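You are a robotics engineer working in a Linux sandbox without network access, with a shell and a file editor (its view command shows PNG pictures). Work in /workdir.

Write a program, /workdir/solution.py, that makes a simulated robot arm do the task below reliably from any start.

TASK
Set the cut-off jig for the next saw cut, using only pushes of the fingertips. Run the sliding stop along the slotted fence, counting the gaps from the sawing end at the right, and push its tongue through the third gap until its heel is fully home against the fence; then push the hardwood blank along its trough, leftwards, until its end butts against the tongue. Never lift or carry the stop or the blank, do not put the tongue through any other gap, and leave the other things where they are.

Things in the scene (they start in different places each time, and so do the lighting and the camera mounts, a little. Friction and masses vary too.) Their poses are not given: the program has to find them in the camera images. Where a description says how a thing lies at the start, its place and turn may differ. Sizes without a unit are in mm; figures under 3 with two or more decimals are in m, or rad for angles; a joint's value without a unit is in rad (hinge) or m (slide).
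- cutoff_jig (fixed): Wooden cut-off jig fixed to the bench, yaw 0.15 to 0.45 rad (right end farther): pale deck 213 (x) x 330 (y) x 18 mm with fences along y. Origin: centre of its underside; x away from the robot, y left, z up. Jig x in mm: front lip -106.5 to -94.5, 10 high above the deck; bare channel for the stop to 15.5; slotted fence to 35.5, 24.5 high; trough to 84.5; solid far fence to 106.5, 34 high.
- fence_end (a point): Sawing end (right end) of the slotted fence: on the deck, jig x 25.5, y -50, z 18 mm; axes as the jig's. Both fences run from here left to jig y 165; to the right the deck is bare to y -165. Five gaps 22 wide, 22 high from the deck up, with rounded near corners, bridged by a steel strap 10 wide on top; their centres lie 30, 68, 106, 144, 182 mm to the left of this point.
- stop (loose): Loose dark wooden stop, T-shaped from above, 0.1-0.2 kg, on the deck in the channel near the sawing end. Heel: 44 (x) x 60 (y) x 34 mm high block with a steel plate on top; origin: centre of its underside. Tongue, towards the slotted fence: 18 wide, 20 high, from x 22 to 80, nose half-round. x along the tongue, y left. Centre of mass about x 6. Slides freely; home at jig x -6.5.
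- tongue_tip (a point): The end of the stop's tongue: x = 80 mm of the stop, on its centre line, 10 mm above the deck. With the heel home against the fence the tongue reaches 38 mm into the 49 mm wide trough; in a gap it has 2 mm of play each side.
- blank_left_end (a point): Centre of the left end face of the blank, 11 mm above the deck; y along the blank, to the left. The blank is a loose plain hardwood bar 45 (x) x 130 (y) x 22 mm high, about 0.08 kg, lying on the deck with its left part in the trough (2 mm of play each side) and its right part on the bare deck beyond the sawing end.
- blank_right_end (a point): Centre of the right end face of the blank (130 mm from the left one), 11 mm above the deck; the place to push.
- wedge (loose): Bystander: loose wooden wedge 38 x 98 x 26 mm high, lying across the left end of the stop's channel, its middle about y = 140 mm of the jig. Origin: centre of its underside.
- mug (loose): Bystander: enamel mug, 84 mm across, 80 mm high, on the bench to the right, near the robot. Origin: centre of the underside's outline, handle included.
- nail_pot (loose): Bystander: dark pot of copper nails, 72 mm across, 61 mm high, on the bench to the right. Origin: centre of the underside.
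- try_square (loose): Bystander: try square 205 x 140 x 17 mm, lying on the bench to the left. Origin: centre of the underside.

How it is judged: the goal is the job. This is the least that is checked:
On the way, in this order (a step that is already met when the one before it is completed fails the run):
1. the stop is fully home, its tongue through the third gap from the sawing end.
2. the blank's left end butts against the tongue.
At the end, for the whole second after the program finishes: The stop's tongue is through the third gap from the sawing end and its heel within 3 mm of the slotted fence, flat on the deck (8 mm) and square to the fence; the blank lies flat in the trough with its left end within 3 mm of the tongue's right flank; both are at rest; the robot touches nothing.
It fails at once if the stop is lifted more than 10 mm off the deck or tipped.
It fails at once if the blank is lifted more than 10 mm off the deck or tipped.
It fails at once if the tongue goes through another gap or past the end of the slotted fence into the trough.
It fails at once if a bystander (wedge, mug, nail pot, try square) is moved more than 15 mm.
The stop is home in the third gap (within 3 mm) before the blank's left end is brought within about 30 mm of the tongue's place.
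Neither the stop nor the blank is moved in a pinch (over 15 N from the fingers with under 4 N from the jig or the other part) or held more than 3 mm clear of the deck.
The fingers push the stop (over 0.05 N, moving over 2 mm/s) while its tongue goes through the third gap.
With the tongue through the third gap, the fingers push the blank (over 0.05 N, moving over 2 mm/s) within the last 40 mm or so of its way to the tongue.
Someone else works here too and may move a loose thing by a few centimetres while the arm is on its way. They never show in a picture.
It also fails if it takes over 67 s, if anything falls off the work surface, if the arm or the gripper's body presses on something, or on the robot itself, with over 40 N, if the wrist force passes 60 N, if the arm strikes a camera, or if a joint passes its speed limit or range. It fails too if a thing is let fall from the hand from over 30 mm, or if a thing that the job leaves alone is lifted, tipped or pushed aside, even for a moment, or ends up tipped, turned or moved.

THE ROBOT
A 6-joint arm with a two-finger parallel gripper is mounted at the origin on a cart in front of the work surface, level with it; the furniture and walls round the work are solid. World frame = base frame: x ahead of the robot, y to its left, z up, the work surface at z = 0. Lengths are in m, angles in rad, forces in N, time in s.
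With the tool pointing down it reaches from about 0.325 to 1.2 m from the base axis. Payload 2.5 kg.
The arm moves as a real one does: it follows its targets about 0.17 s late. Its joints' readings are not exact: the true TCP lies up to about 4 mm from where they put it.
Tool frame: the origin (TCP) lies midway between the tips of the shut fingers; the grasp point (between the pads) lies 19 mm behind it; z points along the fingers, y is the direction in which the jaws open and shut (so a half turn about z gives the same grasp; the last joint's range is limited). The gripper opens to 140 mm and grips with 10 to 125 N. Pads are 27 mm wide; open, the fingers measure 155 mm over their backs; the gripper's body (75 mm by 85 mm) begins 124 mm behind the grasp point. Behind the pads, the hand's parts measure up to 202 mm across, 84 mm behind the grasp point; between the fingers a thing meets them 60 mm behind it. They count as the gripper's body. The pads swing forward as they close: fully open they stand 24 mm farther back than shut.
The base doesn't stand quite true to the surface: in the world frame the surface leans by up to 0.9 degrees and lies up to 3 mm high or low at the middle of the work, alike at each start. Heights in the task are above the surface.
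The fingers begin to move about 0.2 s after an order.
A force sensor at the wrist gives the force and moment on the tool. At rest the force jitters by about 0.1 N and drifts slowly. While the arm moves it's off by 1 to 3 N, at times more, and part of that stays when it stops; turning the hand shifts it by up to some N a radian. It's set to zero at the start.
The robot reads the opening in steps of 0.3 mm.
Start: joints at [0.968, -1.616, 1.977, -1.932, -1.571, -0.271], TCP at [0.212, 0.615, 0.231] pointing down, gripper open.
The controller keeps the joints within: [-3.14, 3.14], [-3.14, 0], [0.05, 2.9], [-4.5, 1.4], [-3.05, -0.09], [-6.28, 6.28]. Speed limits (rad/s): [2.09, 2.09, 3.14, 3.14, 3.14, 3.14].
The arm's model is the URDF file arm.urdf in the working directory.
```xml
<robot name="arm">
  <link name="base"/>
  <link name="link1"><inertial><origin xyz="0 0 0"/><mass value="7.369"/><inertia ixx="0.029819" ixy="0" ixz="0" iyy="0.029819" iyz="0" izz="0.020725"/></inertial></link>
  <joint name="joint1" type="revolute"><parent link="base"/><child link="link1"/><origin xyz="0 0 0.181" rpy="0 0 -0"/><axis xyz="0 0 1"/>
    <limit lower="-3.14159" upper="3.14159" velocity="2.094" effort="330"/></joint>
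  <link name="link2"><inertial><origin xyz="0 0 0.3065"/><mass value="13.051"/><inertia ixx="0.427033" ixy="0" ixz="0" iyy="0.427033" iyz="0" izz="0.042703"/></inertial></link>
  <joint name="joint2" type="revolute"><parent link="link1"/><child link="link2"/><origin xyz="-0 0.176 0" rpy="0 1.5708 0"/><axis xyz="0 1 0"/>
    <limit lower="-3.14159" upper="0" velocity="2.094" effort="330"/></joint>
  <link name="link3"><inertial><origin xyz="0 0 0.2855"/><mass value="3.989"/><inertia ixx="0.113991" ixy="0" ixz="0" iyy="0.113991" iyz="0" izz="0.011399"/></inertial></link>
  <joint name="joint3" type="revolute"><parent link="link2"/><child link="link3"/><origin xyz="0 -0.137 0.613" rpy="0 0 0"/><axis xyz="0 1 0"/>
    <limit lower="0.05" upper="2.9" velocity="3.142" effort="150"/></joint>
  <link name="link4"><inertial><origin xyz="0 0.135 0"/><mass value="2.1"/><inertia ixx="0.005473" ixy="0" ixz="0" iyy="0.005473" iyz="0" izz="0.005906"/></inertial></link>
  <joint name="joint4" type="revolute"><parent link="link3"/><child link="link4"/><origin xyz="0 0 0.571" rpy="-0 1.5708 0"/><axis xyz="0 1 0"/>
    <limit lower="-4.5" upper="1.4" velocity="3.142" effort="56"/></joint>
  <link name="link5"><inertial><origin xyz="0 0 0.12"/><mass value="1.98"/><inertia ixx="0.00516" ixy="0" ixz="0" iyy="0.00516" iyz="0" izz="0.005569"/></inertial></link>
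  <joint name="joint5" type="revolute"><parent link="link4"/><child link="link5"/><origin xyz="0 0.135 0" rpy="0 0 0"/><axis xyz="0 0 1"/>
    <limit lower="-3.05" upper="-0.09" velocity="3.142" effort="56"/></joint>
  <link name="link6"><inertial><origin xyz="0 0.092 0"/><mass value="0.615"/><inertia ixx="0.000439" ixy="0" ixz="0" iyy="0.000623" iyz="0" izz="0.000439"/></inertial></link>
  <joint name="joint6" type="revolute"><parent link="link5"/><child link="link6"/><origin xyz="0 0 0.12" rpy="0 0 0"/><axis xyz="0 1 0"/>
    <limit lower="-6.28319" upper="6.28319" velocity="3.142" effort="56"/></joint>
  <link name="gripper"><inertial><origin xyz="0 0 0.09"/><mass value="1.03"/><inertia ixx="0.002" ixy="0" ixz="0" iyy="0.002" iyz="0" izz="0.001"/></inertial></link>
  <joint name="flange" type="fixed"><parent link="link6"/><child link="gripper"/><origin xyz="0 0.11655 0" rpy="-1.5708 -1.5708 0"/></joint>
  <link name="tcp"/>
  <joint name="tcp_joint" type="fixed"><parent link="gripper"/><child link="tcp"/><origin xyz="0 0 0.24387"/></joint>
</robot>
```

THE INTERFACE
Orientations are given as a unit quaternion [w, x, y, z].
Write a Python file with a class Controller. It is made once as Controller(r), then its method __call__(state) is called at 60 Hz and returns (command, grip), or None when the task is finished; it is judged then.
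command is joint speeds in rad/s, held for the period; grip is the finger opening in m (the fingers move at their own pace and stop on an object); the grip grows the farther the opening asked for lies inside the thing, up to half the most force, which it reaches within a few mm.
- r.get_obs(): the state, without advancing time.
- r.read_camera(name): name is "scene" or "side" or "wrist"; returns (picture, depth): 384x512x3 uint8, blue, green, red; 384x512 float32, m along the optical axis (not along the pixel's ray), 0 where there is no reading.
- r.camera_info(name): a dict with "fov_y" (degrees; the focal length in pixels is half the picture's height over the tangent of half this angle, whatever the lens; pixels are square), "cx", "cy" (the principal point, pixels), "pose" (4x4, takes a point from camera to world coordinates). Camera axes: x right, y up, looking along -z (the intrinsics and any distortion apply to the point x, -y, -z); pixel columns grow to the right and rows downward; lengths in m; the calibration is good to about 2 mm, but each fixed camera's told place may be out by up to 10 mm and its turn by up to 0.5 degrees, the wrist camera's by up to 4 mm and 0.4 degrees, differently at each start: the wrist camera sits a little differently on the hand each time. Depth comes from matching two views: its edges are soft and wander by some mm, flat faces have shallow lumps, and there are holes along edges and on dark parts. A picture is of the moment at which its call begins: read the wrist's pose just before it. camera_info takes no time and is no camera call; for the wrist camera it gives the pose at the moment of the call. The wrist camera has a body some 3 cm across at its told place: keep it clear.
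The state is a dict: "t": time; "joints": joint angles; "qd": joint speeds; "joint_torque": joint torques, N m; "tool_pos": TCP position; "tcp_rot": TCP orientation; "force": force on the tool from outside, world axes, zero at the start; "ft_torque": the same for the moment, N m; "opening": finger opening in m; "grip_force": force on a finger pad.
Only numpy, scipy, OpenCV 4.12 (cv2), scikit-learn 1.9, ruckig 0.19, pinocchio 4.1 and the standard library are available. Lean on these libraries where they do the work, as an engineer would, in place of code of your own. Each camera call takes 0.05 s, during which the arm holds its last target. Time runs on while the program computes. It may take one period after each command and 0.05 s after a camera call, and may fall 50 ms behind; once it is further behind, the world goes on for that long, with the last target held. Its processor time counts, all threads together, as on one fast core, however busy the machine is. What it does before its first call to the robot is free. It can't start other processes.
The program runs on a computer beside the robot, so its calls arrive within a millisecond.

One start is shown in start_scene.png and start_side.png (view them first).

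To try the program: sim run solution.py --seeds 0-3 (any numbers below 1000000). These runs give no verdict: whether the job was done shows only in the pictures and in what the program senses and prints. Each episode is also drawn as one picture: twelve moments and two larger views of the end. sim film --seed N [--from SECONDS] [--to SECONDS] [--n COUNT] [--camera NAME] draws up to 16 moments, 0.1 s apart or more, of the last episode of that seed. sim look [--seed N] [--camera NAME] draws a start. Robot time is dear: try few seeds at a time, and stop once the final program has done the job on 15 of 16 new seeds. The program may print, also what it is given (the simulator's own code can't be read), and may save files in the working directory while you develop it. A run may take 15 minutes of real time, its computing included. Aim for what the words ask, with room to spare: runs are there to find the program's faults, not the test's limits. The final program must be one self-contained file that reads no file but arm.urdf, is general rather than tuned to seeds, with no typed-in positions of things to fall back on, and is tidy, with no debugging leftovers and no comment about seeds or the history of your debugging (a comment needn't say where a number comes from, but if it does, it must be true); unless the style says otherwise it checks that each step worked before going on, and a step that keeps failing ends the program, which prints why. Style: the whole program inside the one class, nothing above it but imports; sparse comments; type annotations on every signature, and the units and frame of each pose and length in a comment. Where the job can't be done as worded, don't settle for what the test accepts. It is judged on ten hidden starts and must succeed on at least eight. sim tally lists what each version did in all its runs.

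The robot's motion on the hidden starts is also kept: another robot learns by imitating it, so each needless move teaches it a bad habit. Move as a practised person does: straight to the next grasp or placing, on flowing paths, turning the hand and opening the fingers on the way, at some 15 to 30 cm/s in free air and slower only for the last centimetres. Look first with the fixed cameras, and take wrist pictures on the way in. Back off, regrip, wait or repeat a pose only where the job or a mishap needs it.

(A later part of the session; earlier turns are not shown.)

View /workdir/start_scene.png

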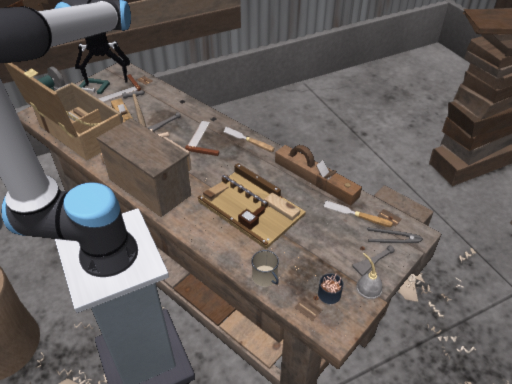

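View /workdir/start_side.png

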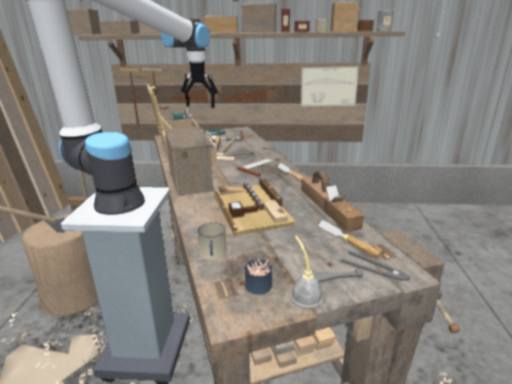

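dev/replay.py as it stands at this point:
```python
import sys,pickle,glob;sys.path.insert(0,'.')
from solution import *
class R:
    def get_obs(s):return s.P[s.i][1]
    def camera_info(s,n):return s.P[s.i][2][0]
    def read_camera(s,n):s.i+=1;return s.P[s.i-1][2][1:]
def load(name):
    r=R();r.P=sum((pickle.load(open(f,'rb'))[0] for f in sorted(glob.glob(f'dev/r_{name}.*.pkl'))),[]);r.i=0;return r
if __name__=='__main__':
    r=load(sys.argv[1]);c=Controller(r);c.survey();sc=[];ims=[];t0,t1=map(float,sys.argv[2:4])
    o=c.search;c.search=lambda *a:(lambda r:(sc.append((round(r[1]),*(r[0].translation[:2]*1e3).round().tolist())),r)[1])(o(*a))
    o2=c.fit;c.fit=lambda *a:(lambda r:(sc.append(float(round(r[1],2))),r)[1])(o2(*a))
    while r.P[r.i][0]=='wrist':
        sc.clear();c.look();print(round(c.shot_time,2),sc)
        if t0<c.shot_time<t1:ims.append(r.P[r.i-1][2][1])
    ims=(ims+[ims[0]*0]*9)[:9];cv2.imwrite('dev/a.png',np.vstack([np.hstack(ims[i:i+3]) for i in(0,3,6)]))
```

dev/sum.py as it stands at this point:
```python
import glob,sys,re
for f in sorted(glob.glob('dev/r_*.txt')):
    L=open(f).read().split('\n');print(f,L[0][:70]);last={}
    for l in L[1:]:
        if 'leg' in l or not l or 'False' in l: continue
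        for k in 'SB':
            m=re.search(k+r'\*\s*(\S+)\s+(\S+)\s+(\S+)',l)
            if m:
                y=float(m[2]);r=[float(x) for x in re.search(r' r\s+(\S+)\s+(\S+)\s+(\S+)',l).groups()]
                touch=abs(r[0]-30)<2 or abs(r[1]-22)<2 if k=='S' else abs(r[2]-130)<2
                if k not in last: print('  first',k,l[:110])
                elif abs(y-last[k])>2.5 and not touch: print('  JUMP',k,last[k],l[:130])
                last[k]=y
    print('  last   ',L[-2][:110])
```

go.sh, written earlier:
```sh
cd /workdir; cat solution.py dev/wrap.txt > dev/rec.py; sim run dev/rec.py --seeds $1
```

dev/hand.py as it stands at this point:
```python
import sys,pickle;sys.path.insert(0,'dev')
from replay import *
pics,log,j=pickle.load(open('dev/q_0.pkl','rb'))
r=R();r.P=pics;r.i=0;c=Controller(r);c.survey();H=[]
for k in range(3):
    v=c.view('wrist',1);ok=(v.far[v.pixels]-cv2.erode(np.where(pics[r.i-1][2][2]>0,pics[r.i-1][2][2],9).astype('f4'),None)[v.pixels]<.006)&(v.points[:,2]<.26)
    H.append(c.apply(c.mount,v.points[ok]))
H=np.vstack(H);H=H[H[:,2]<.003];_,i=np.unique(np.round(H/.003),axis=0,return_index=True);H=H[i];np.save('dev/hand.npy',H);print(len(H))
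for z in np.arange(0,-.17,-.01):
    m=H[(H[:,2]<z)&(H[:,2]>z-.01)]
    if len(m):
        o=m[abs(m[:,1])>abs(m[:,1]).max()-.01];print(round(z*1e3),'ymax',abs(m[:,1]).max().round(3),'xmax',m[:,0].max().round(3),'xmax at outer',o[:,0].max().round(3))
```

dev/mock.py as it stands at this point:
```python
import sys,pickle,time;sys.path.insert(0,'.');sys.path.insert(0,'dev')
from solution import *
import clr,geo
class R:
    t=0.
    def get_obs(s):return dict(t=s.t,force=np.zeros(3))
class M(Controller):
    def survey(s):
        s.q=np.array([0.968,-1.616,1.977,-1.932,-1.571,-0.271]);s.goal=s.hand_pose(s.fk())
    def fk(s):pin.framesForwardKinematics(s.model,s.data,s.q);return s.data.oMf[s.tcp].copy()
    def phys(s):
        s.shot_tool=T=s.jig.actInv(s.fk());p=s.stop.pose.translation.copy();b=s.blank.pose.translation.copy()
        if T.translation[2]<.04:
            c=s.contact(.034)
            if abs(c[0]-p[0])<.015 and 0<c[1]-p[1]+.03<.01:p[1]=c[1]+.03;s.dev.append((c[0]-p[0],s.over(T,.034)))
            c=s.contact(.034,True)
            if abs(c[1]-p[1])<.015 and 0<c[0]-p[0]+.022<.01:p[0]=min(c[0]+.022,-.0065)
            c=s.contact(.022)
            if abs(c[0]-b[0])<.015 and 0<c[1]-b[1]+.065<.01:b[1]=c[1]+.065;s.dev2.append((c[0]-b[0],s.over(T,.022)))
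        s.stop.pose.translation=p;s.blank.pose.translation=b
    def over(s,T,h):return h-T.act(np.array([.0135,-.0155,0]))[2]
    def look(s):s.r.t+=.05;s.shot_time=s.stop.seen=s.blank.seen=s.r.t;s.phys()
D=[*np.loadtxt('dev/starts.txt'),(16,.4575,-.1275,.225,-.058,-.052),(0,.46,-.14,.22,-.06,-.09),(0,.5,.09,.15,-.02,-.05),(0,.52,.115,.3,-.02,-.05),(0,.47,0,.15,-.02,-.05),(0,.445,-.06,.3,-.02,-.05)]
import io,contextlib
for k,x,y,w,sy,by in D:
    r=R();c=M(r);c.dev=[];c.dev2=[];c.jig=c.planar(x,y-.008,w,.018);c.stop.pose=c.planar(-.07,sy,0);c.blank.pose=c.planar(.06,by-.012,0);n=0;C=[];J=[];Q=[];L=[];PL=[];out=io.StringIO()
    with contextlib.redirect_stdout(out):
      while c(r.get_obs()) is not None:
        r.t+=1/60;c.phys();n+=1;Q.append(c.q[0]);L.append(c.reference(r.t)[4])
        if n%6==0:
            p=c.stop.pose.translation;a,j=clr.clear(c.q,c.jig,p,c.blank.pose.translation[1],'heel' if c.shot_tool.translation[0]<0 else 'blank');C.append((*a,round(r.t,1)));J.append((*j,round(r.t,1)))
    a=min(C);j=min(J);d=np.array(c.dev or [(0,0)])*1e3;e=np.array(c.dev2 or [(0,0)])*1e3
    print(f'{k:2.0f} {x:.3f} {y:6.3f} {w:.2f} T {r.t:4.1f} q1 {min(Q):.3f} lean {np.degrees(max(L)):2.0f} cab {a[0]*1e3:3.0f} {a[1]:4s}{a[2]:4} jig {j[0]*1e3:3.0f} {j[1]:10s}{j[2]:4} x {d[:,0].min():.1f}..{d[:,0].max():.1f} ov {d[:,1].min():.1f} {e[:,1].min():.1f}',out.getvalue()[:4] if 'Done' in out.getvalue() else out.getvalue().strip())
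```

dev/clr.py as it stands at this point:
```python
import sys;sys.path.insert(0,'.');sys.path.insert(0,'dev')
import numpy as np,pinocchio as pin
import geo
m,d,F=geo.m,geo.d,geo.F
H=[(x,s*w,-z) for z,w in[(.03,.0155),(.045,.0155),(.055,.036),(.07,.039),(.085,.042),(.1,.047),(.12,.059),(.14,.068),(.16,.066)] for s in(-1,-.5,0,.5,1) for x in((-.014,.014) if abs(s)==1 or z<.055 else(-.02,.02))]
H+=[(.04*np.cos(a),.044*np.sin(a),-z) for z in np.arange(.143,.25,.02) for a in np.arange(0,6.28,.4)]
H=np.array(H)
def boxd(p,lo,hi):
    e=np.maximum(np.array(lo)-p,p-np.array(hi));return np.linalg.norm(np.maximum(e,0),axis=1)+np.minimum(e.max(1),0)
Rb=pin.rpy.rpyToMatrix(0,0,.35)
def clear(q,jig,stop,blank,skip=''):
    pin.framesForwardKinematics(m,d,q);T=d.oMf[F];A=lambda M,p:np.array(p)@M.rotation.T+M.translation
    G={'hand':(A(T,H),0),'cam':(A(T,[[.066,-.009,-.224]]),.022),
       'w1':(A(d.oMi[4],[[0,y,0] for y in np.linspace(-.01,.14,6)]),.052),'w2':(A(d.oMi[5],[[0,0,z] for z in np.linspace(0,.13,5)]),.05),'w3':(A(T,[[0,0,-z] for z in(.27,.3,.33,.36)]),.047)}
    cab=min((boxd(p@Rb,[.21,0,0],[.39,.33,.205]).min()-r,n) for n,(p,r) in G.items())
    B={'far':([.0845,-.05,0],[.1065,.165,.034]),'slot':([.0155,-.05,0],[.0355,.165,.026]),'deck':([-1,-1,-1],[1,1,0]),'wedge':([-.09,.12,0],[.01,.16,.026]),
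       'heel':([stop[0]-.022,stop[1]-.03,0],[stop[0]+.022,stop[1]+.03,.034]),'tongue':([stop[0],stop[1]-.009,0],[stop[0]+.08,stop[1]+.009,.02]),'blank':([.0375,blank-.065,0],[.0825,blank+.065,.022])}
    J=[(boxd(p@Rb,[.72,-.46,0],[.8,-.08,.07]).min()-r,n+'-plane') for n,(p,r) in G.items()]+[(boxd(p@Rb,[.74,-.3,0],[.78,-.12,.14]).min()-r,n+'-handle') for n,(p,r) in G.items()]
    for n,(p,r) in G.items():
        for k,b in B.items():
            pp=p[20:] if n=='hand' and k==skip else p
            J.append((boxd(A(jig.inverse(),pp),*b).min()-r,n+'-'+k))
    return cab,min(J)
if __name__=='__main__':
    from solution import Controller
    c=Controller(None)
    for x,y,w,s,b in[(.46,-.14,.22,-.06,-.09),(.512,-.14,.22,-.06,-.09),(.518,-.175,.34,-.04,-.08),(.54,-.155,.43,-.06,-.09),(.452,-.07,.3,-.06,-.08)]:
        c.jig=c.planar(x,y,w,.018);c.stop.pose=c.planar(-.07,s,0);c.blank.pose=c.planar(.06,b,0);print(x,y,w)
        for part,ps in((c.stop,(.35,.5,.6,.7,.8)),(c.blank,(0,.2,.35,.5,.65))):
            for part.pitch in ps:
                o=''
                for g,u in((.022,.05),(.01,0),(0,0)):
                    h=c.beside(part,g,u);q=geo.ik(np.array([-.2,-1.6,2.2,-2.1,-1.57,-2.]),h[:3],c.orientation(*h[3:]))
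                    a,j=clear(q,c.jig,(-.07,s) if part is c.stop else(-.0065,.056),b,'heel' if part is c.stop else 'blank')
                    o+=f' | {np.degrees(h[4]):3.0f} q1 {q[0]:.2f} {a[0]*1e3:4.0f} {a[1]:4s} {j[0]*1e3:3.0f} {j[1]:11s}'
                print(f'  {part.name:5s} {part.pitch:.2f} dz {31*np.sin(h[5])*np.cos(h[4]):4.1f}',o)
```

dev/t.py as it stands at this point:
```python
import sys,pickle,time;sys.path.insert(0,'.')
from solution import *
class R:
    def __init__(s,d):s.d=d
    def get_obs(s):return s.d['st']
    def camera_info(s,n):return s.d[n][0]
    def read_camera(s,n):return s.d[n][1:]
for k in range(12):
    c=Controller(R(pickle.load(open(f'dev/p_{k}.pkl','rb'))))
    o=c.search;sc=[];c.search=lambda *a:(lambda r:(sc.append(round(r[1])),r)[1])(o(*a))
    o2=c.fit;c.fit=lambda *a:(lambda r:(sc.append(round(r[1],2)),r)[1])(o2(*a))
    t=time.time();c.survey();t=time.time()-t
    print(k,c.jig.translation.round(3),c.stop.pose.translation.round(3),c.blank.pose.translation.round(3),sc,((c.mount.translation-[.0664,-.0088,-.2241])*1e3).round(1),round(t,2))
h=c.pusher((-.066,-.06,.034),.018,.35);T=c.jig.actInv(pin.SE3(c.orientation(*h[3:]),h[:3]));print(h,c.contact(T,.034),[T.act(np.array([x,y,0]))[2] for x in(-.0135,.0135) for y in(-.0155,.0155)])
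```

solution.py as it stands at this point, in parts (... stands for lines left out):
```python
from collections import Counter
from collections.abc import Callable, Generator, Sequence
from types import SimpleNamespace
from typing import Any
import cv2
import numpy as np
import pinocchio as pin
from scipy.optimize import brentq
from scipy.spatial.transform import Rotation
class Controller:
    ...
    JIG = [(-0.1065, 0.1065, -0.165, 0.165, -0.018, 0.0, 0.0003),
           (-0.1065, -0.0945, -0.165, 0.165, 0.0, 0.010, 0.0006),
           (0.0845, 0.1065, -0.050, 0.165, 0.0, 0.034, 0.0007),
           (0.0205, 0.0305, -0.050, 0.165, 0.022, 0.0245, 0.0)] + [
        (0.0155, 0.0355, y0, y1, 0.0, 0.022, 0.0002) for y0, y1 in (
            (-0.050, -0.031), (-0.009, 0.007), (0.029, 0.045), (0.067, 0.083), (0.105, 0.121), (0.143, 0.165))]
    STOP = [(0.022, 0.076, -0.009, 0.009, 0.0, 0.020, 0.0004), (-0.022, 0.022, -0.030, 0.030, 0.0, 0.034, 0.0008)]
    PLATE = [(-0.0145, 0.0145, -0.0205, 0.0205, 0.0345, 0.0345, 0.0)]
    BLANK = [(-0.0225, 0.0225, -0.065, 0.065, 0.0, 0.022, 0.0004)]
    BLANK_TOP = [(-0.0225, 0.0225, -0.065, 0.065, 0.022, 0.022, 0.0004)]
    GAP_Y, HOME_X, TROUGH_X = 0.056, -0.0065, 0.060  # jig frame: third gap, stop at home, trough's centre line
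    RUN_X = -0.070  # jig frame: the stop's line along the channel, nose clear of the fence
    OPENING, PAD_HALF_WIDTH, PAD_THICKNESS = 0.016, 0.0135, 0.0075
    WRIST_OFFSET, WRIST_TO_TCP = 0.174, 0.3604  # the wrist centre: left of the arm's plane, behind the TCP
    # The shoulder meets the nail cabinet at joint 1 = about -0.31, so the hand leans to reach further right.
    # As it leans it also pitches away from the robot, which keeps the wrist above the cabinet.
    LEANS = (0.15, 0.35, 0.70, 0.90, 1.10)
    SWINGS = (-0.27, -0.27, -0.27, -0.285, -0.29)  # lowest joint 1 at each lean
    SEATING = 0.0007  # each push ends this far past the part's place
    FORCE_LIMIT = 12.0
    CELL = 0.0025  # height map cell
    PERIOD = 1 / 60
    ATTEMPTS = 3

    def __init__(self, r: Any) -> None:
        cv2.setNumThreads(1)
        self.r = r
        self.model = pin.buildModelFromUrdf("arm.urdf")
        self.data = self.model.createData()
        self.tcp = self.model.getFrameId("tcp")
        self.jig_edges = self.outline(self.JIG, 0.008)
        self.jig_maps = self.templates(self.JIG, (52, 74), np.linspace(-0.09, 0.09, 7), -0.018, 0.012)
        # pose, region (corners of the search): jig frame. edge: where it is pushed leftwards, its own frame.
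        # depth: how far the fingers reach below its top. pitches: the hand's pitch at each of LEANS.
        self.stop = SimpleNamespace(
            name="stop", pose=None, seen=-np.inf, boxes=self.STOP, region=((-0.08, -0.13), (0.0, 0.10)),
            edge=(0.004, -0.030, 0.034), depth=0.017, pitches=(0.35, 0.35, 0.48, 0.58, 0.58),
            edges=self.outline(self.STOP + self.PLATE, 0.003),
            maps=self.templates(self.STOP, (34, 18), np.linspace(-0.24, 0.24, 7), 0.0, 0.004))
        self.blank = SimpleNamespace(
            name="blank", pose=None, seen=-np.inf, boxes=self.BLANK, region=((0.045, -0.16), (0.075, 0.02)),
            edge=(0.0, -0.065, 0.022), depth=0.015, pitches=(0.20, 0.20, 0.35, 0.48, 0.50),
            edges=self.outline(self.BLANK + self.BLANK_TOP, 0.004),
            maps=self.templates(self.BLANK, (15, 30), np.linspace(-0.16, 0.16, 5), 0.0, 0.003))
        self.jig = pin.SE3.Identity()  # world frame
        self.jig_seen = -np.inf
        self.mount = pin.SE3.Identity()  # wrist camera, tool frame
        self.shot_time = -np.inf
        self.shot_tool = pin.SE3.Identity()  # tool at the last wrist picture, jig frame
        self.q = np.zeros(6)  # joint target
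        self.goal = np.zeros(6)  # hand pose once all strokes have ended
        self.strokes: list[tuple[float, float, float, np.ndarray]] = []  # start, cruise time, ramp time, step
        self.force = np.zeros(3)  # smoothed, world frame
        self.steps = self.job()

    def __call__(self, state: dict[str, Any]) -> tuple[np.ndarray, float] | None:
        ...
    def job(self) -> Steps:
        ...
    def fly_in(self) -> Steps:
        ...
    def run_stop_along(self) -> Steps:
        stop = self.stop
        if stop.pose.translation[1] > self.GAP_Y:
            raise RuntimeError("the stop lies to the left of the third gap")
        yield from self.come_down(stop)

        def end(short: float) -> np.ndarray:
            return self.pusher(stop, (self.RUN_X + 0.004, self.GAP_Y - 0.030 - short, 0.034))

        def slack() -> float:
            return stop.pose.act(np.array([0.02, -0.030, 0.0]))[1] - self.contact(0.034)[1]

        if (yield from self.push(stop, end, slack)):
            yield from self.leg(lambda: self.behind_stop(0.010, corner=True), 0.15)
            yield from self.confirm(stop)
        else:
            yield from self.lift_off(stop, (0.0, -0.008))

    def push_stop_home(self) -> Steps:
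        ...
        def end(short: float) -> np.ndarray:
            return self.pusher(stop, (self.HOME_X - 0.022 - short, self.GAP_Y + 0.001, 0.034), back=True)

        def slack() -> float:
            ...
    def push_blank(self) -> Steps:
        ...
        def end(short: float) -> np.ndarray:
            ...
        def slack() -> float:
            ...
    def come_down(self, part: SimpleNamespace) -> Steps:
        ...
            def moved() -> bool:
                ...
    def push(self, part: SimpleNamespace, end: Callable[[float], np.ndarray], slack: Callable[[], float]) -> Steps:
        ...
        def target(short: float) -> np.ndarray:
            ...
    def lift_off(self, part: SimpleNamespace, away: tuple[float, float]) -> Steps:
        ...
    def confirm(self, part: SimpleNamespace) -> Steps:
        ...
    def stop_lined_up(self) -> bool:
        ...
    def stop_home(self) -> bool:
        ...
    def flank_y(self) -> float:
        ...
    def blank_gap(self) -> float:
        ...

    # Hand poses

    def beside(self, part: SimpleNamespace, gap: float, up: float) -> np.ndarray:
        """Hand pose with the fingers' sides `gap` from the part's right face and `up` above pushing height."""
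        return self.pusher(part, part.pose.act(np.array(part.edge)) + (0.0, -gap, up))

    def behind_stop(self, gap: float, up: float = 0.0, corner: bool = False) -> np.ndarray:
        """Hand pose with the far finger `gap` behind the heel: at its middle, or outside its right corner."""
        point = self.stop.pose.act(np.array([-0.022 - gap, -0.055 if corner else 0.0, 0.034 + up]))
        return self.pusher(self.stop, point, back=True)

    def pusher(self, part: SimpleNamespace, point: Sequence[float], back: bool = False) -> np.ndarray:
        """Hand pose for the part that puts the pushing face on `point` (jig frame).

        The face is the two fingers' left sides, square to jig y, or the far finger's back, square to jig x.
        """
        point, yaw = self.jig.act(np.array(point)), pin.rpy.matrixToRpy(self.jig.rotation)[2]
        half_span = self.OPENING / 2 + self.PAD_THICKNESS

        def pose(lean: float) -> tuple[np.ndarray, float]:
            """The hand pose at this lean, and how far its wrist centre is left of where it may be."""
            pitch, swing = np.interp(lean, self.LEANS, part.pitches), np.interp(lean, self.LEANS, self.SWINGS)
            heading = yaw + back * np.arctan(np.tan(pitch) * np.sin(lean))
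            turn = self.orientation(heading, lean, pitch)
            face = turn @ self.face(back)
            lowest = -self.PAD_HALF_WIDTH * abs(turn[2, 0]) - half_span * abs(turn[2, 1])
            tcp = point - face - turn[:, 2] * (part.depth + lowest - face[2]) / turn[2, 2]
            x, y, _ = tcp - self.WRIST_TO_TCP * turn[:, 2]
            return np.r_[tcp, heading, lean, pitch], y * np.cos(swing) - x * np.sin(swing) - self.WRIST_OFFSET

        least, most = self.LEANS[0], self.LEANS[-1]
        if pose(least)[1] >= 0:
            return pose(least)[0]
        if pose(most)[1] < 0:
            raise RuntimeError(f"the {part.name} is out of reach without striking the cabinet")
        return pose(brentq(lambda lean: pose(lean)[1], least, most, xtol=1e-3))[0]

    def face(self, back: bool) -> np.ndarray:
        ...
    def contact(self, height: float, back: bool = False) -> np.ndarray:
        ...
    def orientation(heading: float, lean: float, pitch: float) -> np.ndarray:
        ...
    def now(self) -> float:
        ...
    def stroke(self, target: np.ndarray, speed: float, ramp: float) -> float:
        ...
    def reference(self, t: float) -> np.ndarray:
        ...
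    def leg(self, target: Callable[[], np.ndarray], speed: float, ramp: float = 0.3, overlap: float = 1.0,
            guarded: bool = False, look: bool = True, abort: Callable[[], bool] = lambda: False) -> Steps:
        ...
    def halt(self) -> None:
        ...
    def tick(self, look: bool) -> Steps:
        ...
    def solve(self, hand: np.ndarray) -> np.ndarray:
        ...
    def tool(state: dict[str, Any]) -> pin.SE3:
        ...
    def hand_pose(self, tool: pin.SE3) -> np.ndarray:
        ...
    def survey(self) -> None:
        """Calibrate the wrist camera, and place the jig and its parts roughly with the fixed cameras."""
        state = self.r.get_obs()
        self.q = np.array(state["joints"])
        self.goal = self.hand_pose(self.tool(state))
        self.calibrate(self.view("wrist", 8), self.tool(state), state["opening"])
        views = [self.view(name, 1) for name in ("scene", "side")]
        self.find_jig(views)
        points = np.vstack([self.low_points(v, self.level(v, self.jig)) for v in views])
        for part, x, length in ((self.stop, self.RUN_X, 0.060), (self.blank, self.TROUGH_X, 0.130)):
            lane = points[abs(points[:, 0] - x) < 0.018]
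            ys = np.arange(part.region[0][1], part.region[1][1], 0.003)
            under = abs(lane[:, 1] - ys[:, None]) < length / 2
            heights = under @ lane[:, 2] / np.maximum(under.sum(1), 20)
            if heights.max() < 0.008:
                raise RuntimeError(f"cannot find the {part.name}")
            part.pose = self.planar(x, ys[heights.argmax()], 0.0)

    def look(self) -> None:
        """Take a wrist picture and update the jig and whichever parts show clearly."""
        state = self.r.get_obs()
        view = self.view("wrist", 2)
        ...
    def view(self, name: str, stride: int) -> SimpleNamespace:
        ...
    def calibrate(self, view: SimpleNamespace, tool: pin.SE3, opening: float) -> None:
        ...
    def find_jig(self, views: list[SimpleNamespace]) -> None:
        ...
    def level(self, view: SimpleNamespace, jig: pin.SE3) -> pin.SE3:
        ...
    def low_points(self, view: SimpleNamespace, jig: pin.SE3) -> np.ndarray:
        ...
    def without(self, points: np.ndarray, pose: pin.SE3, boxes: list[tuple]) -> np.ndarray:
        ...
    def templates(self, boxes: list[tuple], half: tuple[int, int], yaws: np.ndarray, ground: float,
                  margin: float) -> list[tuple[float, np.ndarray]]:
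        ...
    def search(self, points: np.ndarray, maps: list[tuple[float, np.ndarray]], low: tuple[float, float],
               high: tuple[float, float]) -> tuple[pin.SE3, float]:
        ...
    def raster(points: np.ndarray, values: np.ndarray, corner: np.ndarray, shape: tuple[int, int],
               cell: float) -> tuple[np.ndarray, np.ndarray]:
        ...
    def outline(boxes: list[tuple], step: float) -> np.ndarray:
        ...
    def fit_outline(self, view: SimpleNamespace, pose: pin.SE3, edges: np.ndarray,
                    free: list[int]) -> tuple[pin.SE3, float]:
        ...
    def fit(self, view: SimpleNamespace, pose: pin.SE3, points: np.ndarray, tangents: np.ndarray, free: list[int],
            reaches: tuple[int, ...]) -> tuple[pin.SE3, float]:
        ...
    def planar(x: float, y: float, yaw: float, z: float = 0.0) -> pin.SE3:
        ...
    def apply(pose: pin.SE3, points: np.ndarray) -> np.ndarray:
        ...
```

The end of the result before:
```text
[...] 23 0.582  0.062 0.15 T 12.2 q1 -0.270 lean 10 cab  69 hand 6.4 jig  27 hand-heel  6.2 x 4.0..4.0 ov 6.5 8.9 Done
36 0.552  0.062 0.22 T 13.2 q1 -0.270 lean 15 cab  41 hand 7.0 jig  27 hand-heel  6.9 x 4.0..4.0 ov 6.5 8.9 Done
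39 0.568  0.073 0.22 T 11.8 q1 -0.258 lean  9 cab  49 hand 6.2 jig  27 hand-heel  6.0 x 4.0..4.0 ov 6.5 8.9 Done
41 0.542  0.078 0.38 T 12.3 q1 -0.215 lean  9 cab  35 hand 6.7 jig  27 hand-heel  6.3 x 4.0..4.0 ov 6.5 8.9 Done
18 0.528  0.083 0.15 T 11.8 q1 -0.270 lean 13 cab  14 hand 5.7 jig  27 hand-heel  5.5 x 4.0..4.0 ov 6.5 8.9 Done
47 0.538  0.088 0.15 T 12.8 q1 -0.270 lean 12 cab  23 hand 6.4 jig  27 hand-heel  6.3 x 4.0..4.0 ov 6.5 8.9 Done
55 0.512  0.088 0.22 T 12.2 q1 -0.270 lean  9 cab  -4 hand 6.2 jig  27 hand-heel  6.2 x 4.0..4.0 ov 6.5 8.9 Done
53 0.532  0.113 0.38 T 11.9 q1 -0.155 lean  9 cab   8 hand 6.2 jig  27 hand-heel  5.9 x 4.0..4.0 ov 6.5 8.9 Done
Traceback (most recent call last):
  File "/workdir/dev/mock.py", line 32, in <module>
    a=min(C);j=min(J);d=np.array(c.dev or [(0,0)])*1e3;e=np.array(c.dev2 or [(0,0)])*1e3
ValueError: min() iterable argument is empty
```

```bash
cd /workdir; cat > dev/cab.py <<'E'
import sys,pickle;sys.path.insert(0,'dev')
from replay import *
pics,log,j=pickle.load(open('dev/q_0.pkl','rb'))
r=R();r.P=pics;r.i=0;c=Controller(r);c.survey();H=[]
for k in range(9):
    st=r.get_obs();v=c.view('wrist',1);d=pics[r.i-1][2][2];ok=(v.far[v.pixels]-v.near[v.pixels]<.012)
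    t=c.apply(c.mount,v.points);ok&=~((abs(t[:,0])<.05)&(abs(t[:,1])<.08)&(t[:,2]<.004))
    H.append(c.apply(c.tool(st)*c.mount,v.points[ok]))
P=np.vstack(H)@pin.rpy.rpyToMatrix(0,0,.35)
m=P[(P[:,0]>.15)&(P[:,0]<.47)&(P[:,1]>-.03)&(P[:,1]<.36)]
for z in np.arange(.04,.22,.02):
    a=m[(m[:,2]>z)&(m[:,2]<z+.02)&(m[:,0]>.3)]
    if len(a)>20:print(round(z,2),'b min',np.percentile(a[:,1],.5).round(3),'a max by b',[float(np.percentile(a[k,0],99).round(3)) if (k:=(a[:,1]>b)&(a[:,1]<b+.03)).sum()>5 else None for b in np.arange(0,.2,.03)])
t=m[(m[:,2]>.185)&(m[:,1]>.03)&(m[:,1]<.25)];print('top',np.percentile(t[:,2],[50,99]),'near',np.percentile(t[:,0],.3))
m=P[(P[:,0]>.66)&(P[:,1]<0)&(P[:,2]>.04)];print('plane',np.percentile(m,[1,99],axis=0));m=m[m[:,2]>.085];print(np.percentile(m,[1,99],axis=0))
E
python3 dev/cab.py
python3 - <<'E'
s=open('solution.py').read()
s=s.replace('''            heading = yaw + back * np.arctan(np.tan(pitch) * np.sin(lean))
            turn = self.orientation(heading, lean, pitch)
''','''            turn = self.orientation(yaw, lean, pitch)
            if back:
                turn = self.orientation(yaw, 0.0, self.BACK_PITCH) @ pin.rpy.rpyToMatrix(0.0, -lean, 0.0)
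''')
s=s.replace("return np.r_[tcp, heading, lean, pitch], y","return self.hand_pose(pin.SE3(turn, tcp)), y")
s=s.replace("  # lowest joint 1 at each lean\n","  # lowest joint 1 at each lean\n    BACK_PITCH = 0.50  # behind the heel, where the hand comes nearest to the cabinet\n")
a=s.index("    def behind_stop(");b=s.index("    def pusher(")
s=s[:a]+'''    def behind_stop(self, gap: float, up: float = 0.0) -> np.ndarray:
        """Hand pose with the far finger `gap` behind the middle of the heel and `up` above pushing height."""
        return self.pusher(self.stop, self.stop.pose.act(np.array([-0.022 - gap, 0.0, 0.034 + up])), back=True)

'''+s[b:]
s=s.replace('''            yield from self.leg(lambda: self.behind_stop(0.010, corner=True), 0.15)
''','''            corner = np.array([-0.052, -0.038, 0.034])  # outside the heel's near right corner, stop frame
            yield from self.leg(lambda: self.pusher(stop, stop.pose.act(corner)), 0.15)
''')
open('solution.py','w').write(s)
s=open('dev/mock.py').read()
s=s.replace("    def over(s","""    def pads(s):
        T=s.shot_tool;P=s.apply(T,np.array([(x,y,-z) for x in np.linspace(-.0135,.0135,7) for y in(-.0155,-.008,.008,.0155) for z in np.arange(0,.051,.003)]));p=s.stop.pose.translation
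        return clr.boxd(P,p+[-.022,-.03,0],p+[.022,.03,.034]).min(),clr.boxd(P,[-.1065,-.2,0],[-.0945,.2,.01]).min()
    def over(s""")
s=s.replace("        if n%6==0:","        if n%2==0 and c.shot_tool.translation[2]<.04:\n            a=c.pads();x0,y0=c.contact(.034)[:2];PL.append((a[0] if x0<-.105 and y0<.055 else 1,a[1]))\n        if n%6==0:")
s=s.replace("    a=min(C)","    if not C:print(k,x,y,out.getvalue().strip());continue\n    a=min(C)").replace("ov {d","corner {np.min(PL,0)[0]*1e3:.1f} lip {np.min(PL,0)[1]*1e3:.1f} ov {d")
s=s.replace("D=[*np.loadtxt('dev/starts.txt'),","D=[*[d for d in np.loadtxt('dev/starts.txt') if d[0] in(22,44,35,57,37,17,38,60,50,34,19,18,47,55,53)],")
open('dev/mock.py','w').write(s)
E
OMP_NUM_THREADS=1 python3 dev/mock.py | sort -k3,3g
```

```text
0.04 b min 0.001 a max by b [0.372, 0.37, 0.388, 0.367, 0.367, 0.366, 0.366]
0.06 b min 0.001 a max by b [0.372, 0.371, 0.371, 0.369, 0.368, 0.366, 0.366]
0.08 b min 0.001 a max by b [0.372, None, None, None, 0.364, 0.367, 0.366]
0.1 b min 0.001 a max by b [0.397, 0.398, 0.397, 0.396, 0.394, 0.37, 0.368]
0.12 b min 0.001 a max by b [0.398, 0.398, 0.417, 0.397, 0.395, 0.371, 0.37]
0.14 b min 0.001 a max by b [0.398, 0.4, 0.399, 0.398, 0.395, 0.37, 0.37]
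0.16 b min 0.001 a max by b [0.398, 0.399, 0.399, 0.399, 0.395, 0.37, 0.371]
0.18 b min -0.002 a max by b [0.398, 0.398, 0.398, 0.397, 0.395, 0.374, 0.374]
0.2 b min 0.003 a max by b [0.379, 0.378, 0.377, 0.375, 0.374, 0.374, 0.373]
top [0.20375749 0.20615395] near 0.22493162921455973
plane [[ 0.71682315 -0.43596106  0.04141193]
 [ 0.77622013 -0.09638332  0.11734483]]
[[ 0.73652504 -0.28658862  0.08546155]
 [ 0.75830129 -0.15972746  0.11905301]]
22 0.518 -0.167 0.34 T 13.0 q1 -0.286 lean 54 cab  49 w1   6.6 jig  10 hand-far  11.8 x 3.7..4.0 corner 5.1 lip 6.9 ov 6.0 6.5 Done
44 0.552 -0.157 0.41 T 13.0 q1 -0.280 lean 46 cab  57 w1   6.5 jig  13 hand-heel  6.5 x 3.8..4.0 corner 5.2 lip 6.9 ov 6.0 6.4 Done
35 0.542 -0.148 0.41 T 12.9 q1 -0.285 lean 52 cab  61 hand 0.9 jig  13 hand-heel  4.8 x 3.4..4.0 corner 4.6 lip 6.9 ov 6.1 6.9 Done
0 0.46 -0.14 Gave up at 0.0 s: the stop is out of reach without striking the cabinet
57 0.512 -0.132 0.22 T 13.7 q1 -0.286 lean 53 cab  62 hand 0.9 jig  12 hand-heel  4.7 x 3.2..4.0 corner 5.2 lip 7.0 ov 6.3 6.2 Done
16 0.458 -0.128 0.23 T 13.3 q1 -0.289 lean 61 cab  47 w1   4.7 jig   6 hand-heel  4.6 x 2.3..4.0 corner 5.0 lip 7.0 ov 6.2 6.3 Done
37 0.532 -0.128 0.30 T 13.7 q1 -0.279 lean 47 cab  62 hand 0.9 jig  15 hand-far  12.6 x 3.7..4.0 corner 5.3 lip 7.0 ov 6.1 6.3 Done
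17 0.478 -0.097 0.22 T 13.8 q1 -0.281 lean 49 cab  60 hand 0.9 jig  16 hand-far  12.6 x 3.8..4.0 corner 5.4 lip 7.0 ov 6.1 6.3 Done
38 0.452 -0.062 0.30 T 13.4 q1 -0.278 lean 39 cab  47 cam  7.0 jig  20 hand-far  12.3 x 3.8..4.0 corner 5.4 lip 7.0 ov 6.1 7.3 Done
60 0.473 -0.062 0.41 T 12.8 q1 -0.277 lean 35 cab  54 hand 2.2 jig  21 hand-heel  6.8 x 3.9..4.0 corner 5.5 lip 7.0 ov 6.2 7.5 Done
 0 0.445 -0.060 0.30 T 12.3 q1 -0.278 lean 34 cab  43 cam  6.2 jig  21 hand-far  11.2 x 3.9..4.0 corner 5.8 lip 7.0 ov 6.2 7.5 Done
50 0.498 -0.008 0.41 T 12.7 q1 -0.275 lean 23 cab  37 cam  6.8 jig  21 hand-heel  8.0 x 4.0..4.0 corner 8.1 lip 7.0 ov 6.5 8.8 Done
 0 0.470  0.000 0.15 T 12.1 q1 -0.279 lean 26 cab  34 cam  6.3 jig  21 hand-heel  7.7 x 4.0..4.0 corner 6.0 lip 7.0 ov 6.5 8.5 Done
34 0.558  0.008 0.30 T 12.0 q1 -0.270 lean 14 cab  70 hand 0.9 jig  21 hand-heel  7.8 x 4.0..4.0 corner 5.7 lip 7.0 ov 6.5 8.9 Done
19 0.542  0.062 0.15 T 12.1 q1 -0.270 lean 10 cab  46 hand 6.4 jig  21 hand-heel  7.7 x 4.0..4.0 corner 5.6 lip 7.0 ov 6.5 8.9 Done
18 0.528  0.083 0.15 T 11.7 q1 -0.270 lean 13 cab  24 hand 5.7 jig  21 hand-heel  7.0 x 4.0..4.0 corner 8.2 lip 7.0 ov 6.5 8.9 Done
47 0.538  0.088 0.15 T 12.8 q1 -0.270 lean 12 cab  33 hand 6.4 jig  21 hand-heel  7.9 x 4.0..4.0 corner 6.0 lip 7.0 ov 6.5 8.9 Done
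55 0.512  0.088 0.22 T 12.2 q1 -0.270 lean  9 cab  10 hand 6.2 jig  21 hand-heel  7.5 x 4.0..4.0 corner 8.2 lip 7.0 ov 6.5 8.9 Done
 0 0.500  0.090 0.15 T 11.9 q1 -0.270 lean  9 cab  -2 hand 6.2 jig  21 hand-heel  7.4 x 4.0..4.0 corner 5.9 lip 7.0 ov 6.5 8.9 Done
53 0.532  0.113 0.38 T 11.6 q1 -0.155 lean  9 cab  22 hand 6.1 jig  21 hand-heel  7.4 x 4.0..4.0 corner 5.7 lip 7.0 ov 6.5 8.9 Done
 0 0.520  0.115 0.30 T 11.9 q1 -0.187 lean  9 cab   9 hand 6.1 jig  21 hand-heel  7.4 x 4.0..4.0 corner 5.9 lip 7.0 ov 6.5 8.9 Done
```

```bash
cd /workdir; python3 - <<'E'
s=open('solution.py').read()
s=s.replace("    BACK_PITCH = 0.50  # behind the heel, where the hand comes nearest to the cabinet\n","")
s=s.replace("point: Sequence[float], back: bool = False) -> np.ndarray:","point: Sequence[float], back: bool = False,\n               least_pitch: float = 0.0) -> np.ndarray:")
s=s.replace("            pitch, swing = np.interp(lean, self.LEANS, part.pitches), np.interp(lean, self.LEANS, self.SWINGS)\n","            pitch = max(np.interp(lean, self.LEANS, part.pitches), least_pitch)\n            swing = np.interp(lean, self.LEANS, self.SWINGS)\n")
s=s.replace("self.orientation(yaw, 0.0, self.BACK_PITCH)","self.orientation(yaw, 0.0, pitch)")
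s=s.replace("stop.pose.act(corner)), 0.15)","stop.pose.act(corner), False, self.back_pitch), 0.15)")
s=s.replace("        return self.pusher(self.stop, self.stop.pose.act(np.array([-0.022 - gap, 0.0, 0.034 + up])), back=True)","        point = self.stop.pose.act(np.array([-0.022 - gap, 0.0, 0.034 + up]))\n        return self.pusher(self.stop, point, True, self.back_pitch)")
s=s.replace("self.GAP_Y + 0.001, 0.034), back=True)","self.GAP_Y + 0.001, 0.034), True, self.back_pitch)")
s=s.replace("        self.shot_time = -np.inf\n","        self.back_pitch = 0.0  # least pitch behind the heel, where the hand comes nearest to the cabinet\n        self.shot_time = -np.inf\n")
s=s.replace('''            part.pose = self.planar(x, ys[heights.argmax()], 0.0)
''','''            part.pose = self.planar(x, ys[heights.argmax()], 0.0)
        tall = np.vstack([self.apply(self.jig.actInv(v.camera), v.points) for v in views])
        tall = tall[(tall[:, 2] > 0.10) & (tall[:, 2] < 0.25)]
        room = np.sort(np.hypot(tall[:, 0] + 0.11, tall[:, 1] - self.GAP_Y))[:40].max(initial=0.0)
        self.back_pitch = np.interp(room, (0.10, 0.18), (0.62, 0.35))
''')
open('solution.py','w').write(s)
s=open('dev/mock.py').read()
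s=s.replace("s.goal=s.hand_pose(s.fk())","s.goal=s.hand_pose(s.fk());p=s.jig.act(np.array([-.11,.056,.1]))@clr.Rb;s.room=clr.boxd(p[None],[.21,0,0],[.39,.33,.205])[0]+.015;s.back_pitch=np.interp(s.room,(.1,.18),(.62,.35))").replace("lean {np","bp {c.back_pitch:.2f} lean {np")
open('dev/mock.py','w').write(s)
s=open('dev/clr.py').read()
s=s.replace("(boxd(p@Rb,[.21,0,0],[.39,.33,.205]).min()-r,n) for n,(p,r) in G.items())","(boxd(p@Rb,*b).min()-r,n) for n,(p,r) in G.items() for b in(([.21,0,0],[.4,.33,.206]),([.39,.06,.12],[.418,.09,.145])))")
open('dev/clr.py','w').write(s)
E
OMP_NUM_THREADS=1 python3 dev/mock.py | sort -k3,3g; python3 - <<'E'
exec(open('dev/t.py').read().split('for k in')[0])
for k in range(13):
    c=Controller(R(pickle.load(open(f'dev/p_{k}.pkl','rb'))));c.survey();print(c.jig.translation.round(3),round(c.back_pitch,2))
E
```

```text
22 0.518 -0.167 0.34 T 13.0 q1 -0.286 bp 0.35 lean 54 cab  46 w1   6.6 jig  10 hand-far  11.8 x 3.7..4.0 corner 5.1 lip 6.9 ov 6.0 6.5 Done
44 0.552 -0.157 0.41 T 12.7 q1 -0.280 bp 0.35 lean 46 cab  53 w1   6.6 jig  13 hand-heel  6.5 x 3.8..4.0 corner 5.2 lip 6.9 ov 6.0 6.4 Done
35 0.542 -0.148 0.41 T 12.9 q1 -0.285 bp 0.35 lean 52 cab  58 hand 1.0 jig  13 hand-heel  4.8 x 3.4..4.0 corner 4.6 lip 6.9 ov 6.1 6.9 Done
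0 0.46 -0.14 Gave up at 0.0 s: the stop is out of reach without striking the cabinet
57 0.512 -0.132 0.22 T 13.7 q1 -0.286 bp 0.35 lean 53 cab  59 hand 0.9 jig  12 hand-heel  4.7 x 3.2..4.0 corner 5.2 lip 7.0 ov 6.3 6.2 Done
16 0.458 -0.128 0.23 T 13.3 q1 -0.289 bp 0.35 lean 61 cab  44 w1   4.7 jig   6 hand-heel  4.6 x 2.3..4.0 corner 5.0 lip 7.0 ov 6.2 6.3 Done
37 0.532 -0.128 0.30 T 13.7 q1 -0.279 bp 0.35 lean 47 cab  59 hand 0.9 jig  15 hand-far  12.6 x 3.7..4.0 corner 5.3 lip 7.0 ov 6.1 6.3 Done
17 0.478 -0.097 0.22 T 13.8 q1 -0.281 bp 0.35 lean 49 cab  51 cam  7.3 jig  16 hand-far  12.6 x 3.8..4.0 corner 5.4 lip 7.0 ov 6.1 6.3 Done
38 0.452 -0.062 0.30 T 13.4 q1 -0.278 bp 0.37 lean 39 cab  33 cam  7.2 jig  20 hand-far  12.3 x 3.8..4.0 corner 5.4 lip 7.0 ov 6.1 7.3 Done
60 0.473 -0.062 0.41 T 12.8 q1 -0.277 bp 0.35 lean 35 cab  40 cam  6.7 jig  22 hand-far  11.9 x 3.9..4.0 corner 5.5 lip 7.0 ov 6.2 7.5 Done
 0 0.445 -0.060 0.30 T 12.3 q1 -0.278 bp 0.38 lean 34 cab  32 cam  6.5 jig  21 hand-far  11.2 x 3.9..4.0 corner 5.8 lip 7.0 ov 6.2 7.5 Done
50 0.498 -0.008 0.41 T 12.7 q1 -0.275 bp 0.45 lean 23 cab  29 cam  6.8 jig  23 hand-heel  8.0 x 4.0..4.0 corner 7.6 lip 7.0 ov 6.5 8.8 Done
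 0 0.470  0.000 0.15 T 12.1 q1 -0.279 bp 0.60 lean 26 cab  42 cam  6.4 jig  16 hand-heel  7.6 x 4.0..4.0 corner 5.8 lip 7.0 ov 6.5 8.5 Done
34 0.558  0.008 0.30 T 12.0 q1 -0.270 bp 0.46 lean 14 cab  64 hand 0.9 jig  23 hand-heel  7.7 x 4.0..4.0 corner 6.1 lip 7.0 ov 6.5 8.9 Done
19 0.542  0.062 0.15 T 12.1 q1 -0.270 bp 0.62 lean 10 cab  46 hand 6.5 jig  15 hand-heel  7.7 x 4.0..4.0 corner 5.9 lip 6.9 ov 6.5 8.9 Done
18 0.528  0.083 0.15 T 11.7 q1 -0.270 bp 0.62 lean 13 cab  23 hand 5.7 jig  15 hand-heel  6.9 x 4.0..4.0 corner 6.9 lip 7.0 ov 6.5 8.9 Done
47 0.538  0.088 0.15 T 12.5 q1 -0.270 bp 0.62 lean 12 cab  32 hand 6.6 jig  15 hand-heel  7.8 x 4.0..4.0 corner 5.8 lip 6.9 ov 6.5 8.9 Done
55 0.512  0.088 0.22 T 12.2 q1 -0.270 bp 0.62 lean  9 cab  10 hand 6.2 jig  15 hand-heel  7.4 x 4.0..4.0 corner 6.9 lip 7.0 ov 6.5 8.9 Done
 0 0.500  0.090 0.15 T 11.9 q1 -0.270 bp 0.62 lean  9 cab  -3 hand 6.2 jig  15 hand-heel  7.4 x 4.0..4.0 corner 5.6 lip 6.9 ov 6.5 8.9 Done
53 0.532  0.113 0.38 T 11.6 q1 -0.155 bp 0.62 lean  9 cab  20 hand 6.1 jig  15 hand-heel  7.4 x 4.0..4.0 corner 5.9 lip 6.9 ov 6.5 8.9 Done
 0 0.520  0.115 0.30 T 11.9 q1 -0.187 bp 0.62 lean  9 cab   6 hand 6.1 jig  15 hand-heel  7.3 x 4.0..4.0 corner 5.6 lip 6.9 ov 6.5 8.9 Done
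[ 0.502 -0.062  0.018] 0.42
[0.572 0.037 0.018] 0.55
[0.582 0.037 0.018] 0.51
[0.562 0.012 0.018] 0.46
[ 0.548 -0.097  0.018] 0.35
[ 0.552 -0.018  0.018] 0.46
[0.578 0.073 0.018] 0.55
[ 0.508 -0.062  0.018] 0.39
[ 0.483 -0.073  0.018] 0.42
[ 0.522 -0.022  0.018] 0.45
[ 0.582 -0.092  0.018] 0.35
[0.518 0.008 0.018] 0.61
[ 0.458 -0.128  0.018] 0.35
```

```bash
cd /workdir; sed -i 's/np.interp(room, (0.10, 0.18)/np.interp(room, (0.09, 0.15)/' solution.py; python3 - <<'E'
s=open('dev/wrap.txt').read()
s=s.replace("{t*1e3:.0f}ms')\n","{t*1e3:.0f}ms')\n        open('/workdir/dev/r_%03d_%03d.txt' % (s.j0[0] * 1e3, s.j0[1] * 1e3 + 500), 'w').write('\\n'.join(s.txt) + '\\n')\n")
open('dev/wrap.txt','w').write(s)
E
rm -f dev/r_*; sh dev/go.sh 16,22,35,55,18,38 | grep -v -e printed; python3 dev/sum.py
```

```text
seed 16: ran (4.33 s, 0.07 s of it while the program computed)
  peaks (forces smoothed over 0.04 s; joint_speed as a share of its limit): {'wrist_N': 2.56, 'joint_speed': 0.28}
    Gave up at 2.9 s: the stop is out of reach without striking the cabinet
    452_377 legs 2 failed 0 minq1 0.09
seed 22: ran (14.27 s, 0.07 s of it while the program computed)
  peaks (forces smoothed over 0.04 s; joint_speed as a share of its limit): {'wrist_N': 1.74, 'joint_speed': 0.28}
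    Done: heel 0.1 mm from the fence, blank -0.2 mm from the tongue, as seen by the wrist camera
    517_332 legs 16 failed 0 minq1 -0.284
seed 35: ran (14.67 s, 0.07 s of it while the program computed)
  peaks (forces smoothed over 0.04 s; joint_speed as a share of its limit): {'wrist_N': 1.58, 'joint_speed': 0.3}
    Done: heel -0.2 mm from the fence, blank -0.5 mm from the tongue, as seen by the wrist camera
    542_352 legs 16 failed 0 minq1 -0.284
seed 55: ran (13.5 s, 0.05 s of it while the program computed)
  peaks (forces smoothed over 0.04 s; joint_speed as a share of its limit): {'wrist_N': 2.29, 'joint_speed': 0.25}
    Done: heel -0.0 mm from the fence, blank 0.4 mm from the tongue, as seen by the wrist camera
    512_587 legs 16 failed 0 minq1 -0.259
seed 18: ran (6.78 s)
  peaks (forces smoothed over 0.04 s; joint_speed as a share of its limit): {'wrist_N': 1.91, 'joint_speed': 0.25}
    Gave up at 5.3 s: the stop lies to the left of the third gap
    527_582 legs 6 failed 0 minq1 -0.138
seed 38: ran (14.52 s)
  peaks (forces smoothed over 0.04 s; joint_speed as a share of its limit): {'wrist_N': 2.16, 'joint_speed': 0.23}
    Done: heel -0.2 mm from the fence, blank -0.1 mm from the tongue, as seen by the wrist camera
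    452_437 legs 16 failed 0 minq1 -0.276
seed 16 drawn, picture: /workdir/pics/film_90_16.png
seed 18 drawn, picture: /workdir/pics/film_90_18.png
seed 22 drawn, picture: /workdir/pics/film_90_22.png
seed 35 drawn, picture: /workdir/pics/film_90_35.png
seed 38 drawn, picture: /workdir/pics/film_90_38.png
seed 55 drawn, picture: /workdir/pics/film_90_55.png
6 run
dev/r_452_377.txt 0.23 survey  452.5 -122.5  225 |  -70.0  -58.0    0 |   60.0  -58.0   
  first B  2.64 J* 454.3 -138.3  256 21.0 S  -70.0  -58.0    0 B*  59.4  -58.9   13 tcp    1  241 212 r -243.3  -0.7 -17
  first S  2.88 J* 454.1 -138.1  257 20.4 S* -69.5  -64.4   34 B*  59.5  -58.7    9 tcp   -2  160 205 r -137.4  19.3 -59
  last     2.88 J* 454.1 -138.1  257 20.4 S* -69.5  -64.4   34 B*  59.5  -58.7    9 tcp   -2  160 205 r -137.4  19.3 -59
dev/r_452_437.txt 0.15 survey  452.5  -62.5  300 |  -70.0  -58.0    0 |   60.0  -64.0   
  first B  2.60 J* 450.8  -61.9  340 19.5 S  -70.0  -58.0    0 B*  60.1  -73.3   -4 tcp    1  159 202 r -180.6 -19.9 -12
  first S  3.07 J* 450.6  -61.5  340 19.5 S* -69.1  -63.6    6 B*  60.3  -73.8  -14 tcp  -21   57 164 r -78.8  -4.8 -18.
  last    12.98 J* 449.8  -60.7  338 19.5 S*  -6.3   57.4   -1 B*  60.7  -16.6   -7 tcp   58  -70  73 r 126.2 -71.7 121.
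dev/r_512_587.txt 0.20 survey  512.5   87.5  225 |  -70.0  -19.0    0 |   60.0  -67.0   
  first S  2.52 J* 515.2   83.4  218 19.3 S* -69.5  -27.3   29 B   60.0  -67.0    0 tcp  -21  112 178 r -144.6 -26.9 -11
  first B  2.75 J* 515.0   83.6  219 18.9 S* -69.6  -27.4   25 B*  59.9  -72.9    6 tcp  -32   67 153 r -99.2 -19.2 -78.
  last    11.98 J* 514.5   84.2  218 17.7 S*  -6.5   57.7    9 B*  59.7  -16.4    1 tcp   57  -68  70 r 116.9 -72.5 109.
dev/r_517_332.txt 0.22 survey  517.5 -167.5  338 |  -70.0  -13.0    0 |   60.0  -64.0   
  first B  2.87 J* 522.6 -172.3  345 19.0 S  -70.0  -13.0    0 B*  59.3  -69.8   -2 tcp   -4  231 213 r -195.4   1.2 -18
  first S  3.10 J* 522.4 -171.6  345 19.4 S* -69.9  -16.1   30 B*  59.3  -70.0   -2 tcp   -6  162 203 r -117.4   9.1 -10
  JUMP S 57.2 11.87 J* 521.1 -170.1  340 19.8 S*  -6.4   54.3   42 B*  61.5  -17.0   -7 tcp   55 -102  20 r 126.2 -84.6 130.0 F [ 0.2 -0.9  0.8]
  JUMP S 54.3 12.30 J* 521.1 -170.5  342 19.6 S*  -6.7   57.6    4 B*  61.3  -16.1   -5 tcp   55 -103  33 r 142.0 -78.2 143.4 F [ 0.1 -0.8 -0.9]
  last    12.77 J* 521.0 -170.7  342 19.4 S*  -6.6   57.6    8 B*  61.2  -15.9   -3 tcp   57  -69  79 r 140.7 -62.5 140.
dev/r_527_582.txt 0.15 survey  527.5   82.5  150 |  -70.0   23.0    0 |   60.0  -79.0   
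  first S  2.53 J* 518.8   72.4  173 18.2 S* -62.1   17.3    2 B   60.0  -79.0    0 tcp   -9  121 174 r -108.4 -32.6 -13
  first B  3.00 J* 518.5   72.6  173 17.5 S* -62.2   16.9    4 B*  59.5  -89.5   -8 tcp  -38   27 119 r -15.1 -13.4 -55.
  JUMP S 38.2  4.63 J* 518.7   74.5  174 18.4 S* -60.1   54.0 -341 B*  59.2  -89.6   -5 tcp  -70    4  24 r  34.7  -9.9 -42.1 F [-1.1 -0.7  0.7]
  JUMP S 54.0  4.87 J* 518.8   74.3  174 18.5 S* -57.7   61.3 -437 B*  59.2  -89.5   -2 tcp  -71   11  24 r  35.7  -7.3 -48.3 F [-1.7 -1.1  0.3]
  last     5.33 J* 517.8   74.2  172 18.2 S* -57.0   63.1 -455 B*  60.1  -89.2   -1 tcp  -86   18  25 r  29.7   8.1 -55.
dev/r_542_352.txt 0.22 survey  542.5 -147.5  413 |  -70.0  -49.0    0 |   60.0  -31.0   
  first B  2.83 J* 534.5 -141.5  429 18.8 S  -70.0  -49.0    0 B*  61.1  -54.3    3 tcp    7  217 213 r -220.7  -7.9 -15
  first S  3.30 J* 534.7 -140.6  430 19.2 S* -70.5  -65.6   31 B*  61.0  -54.1   -4 tcp  -14  104 185 r -111.0  12.7 -28
  JUMP B -53.9  4.70 J* 535.0 -138.6  428 19.1 S* -70.5  -65.6   29 B*  60.8  -63.5   -5 tcp  -77 -129  67 r  82.4  21.7 163.9 F [-0.1  1.  -0.1]
  JUMP B -63.5  4.93 J* 534.9 -138.3  428 19.1 S* -70.6  -65.7   29 B*  60.8  -54.7   -5 tcp  -78 -128  41 r  49.4  -4.4 139.6 F [ 1.3  1.4 -0.4]
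  last    13.22 J* 534.4 -138.6  427 19.7 S*  -6.3   57.3   -2 B*  61.0  -16.3   -9 tcp   57  -64  79 r 128.7 -67.5 125.
```

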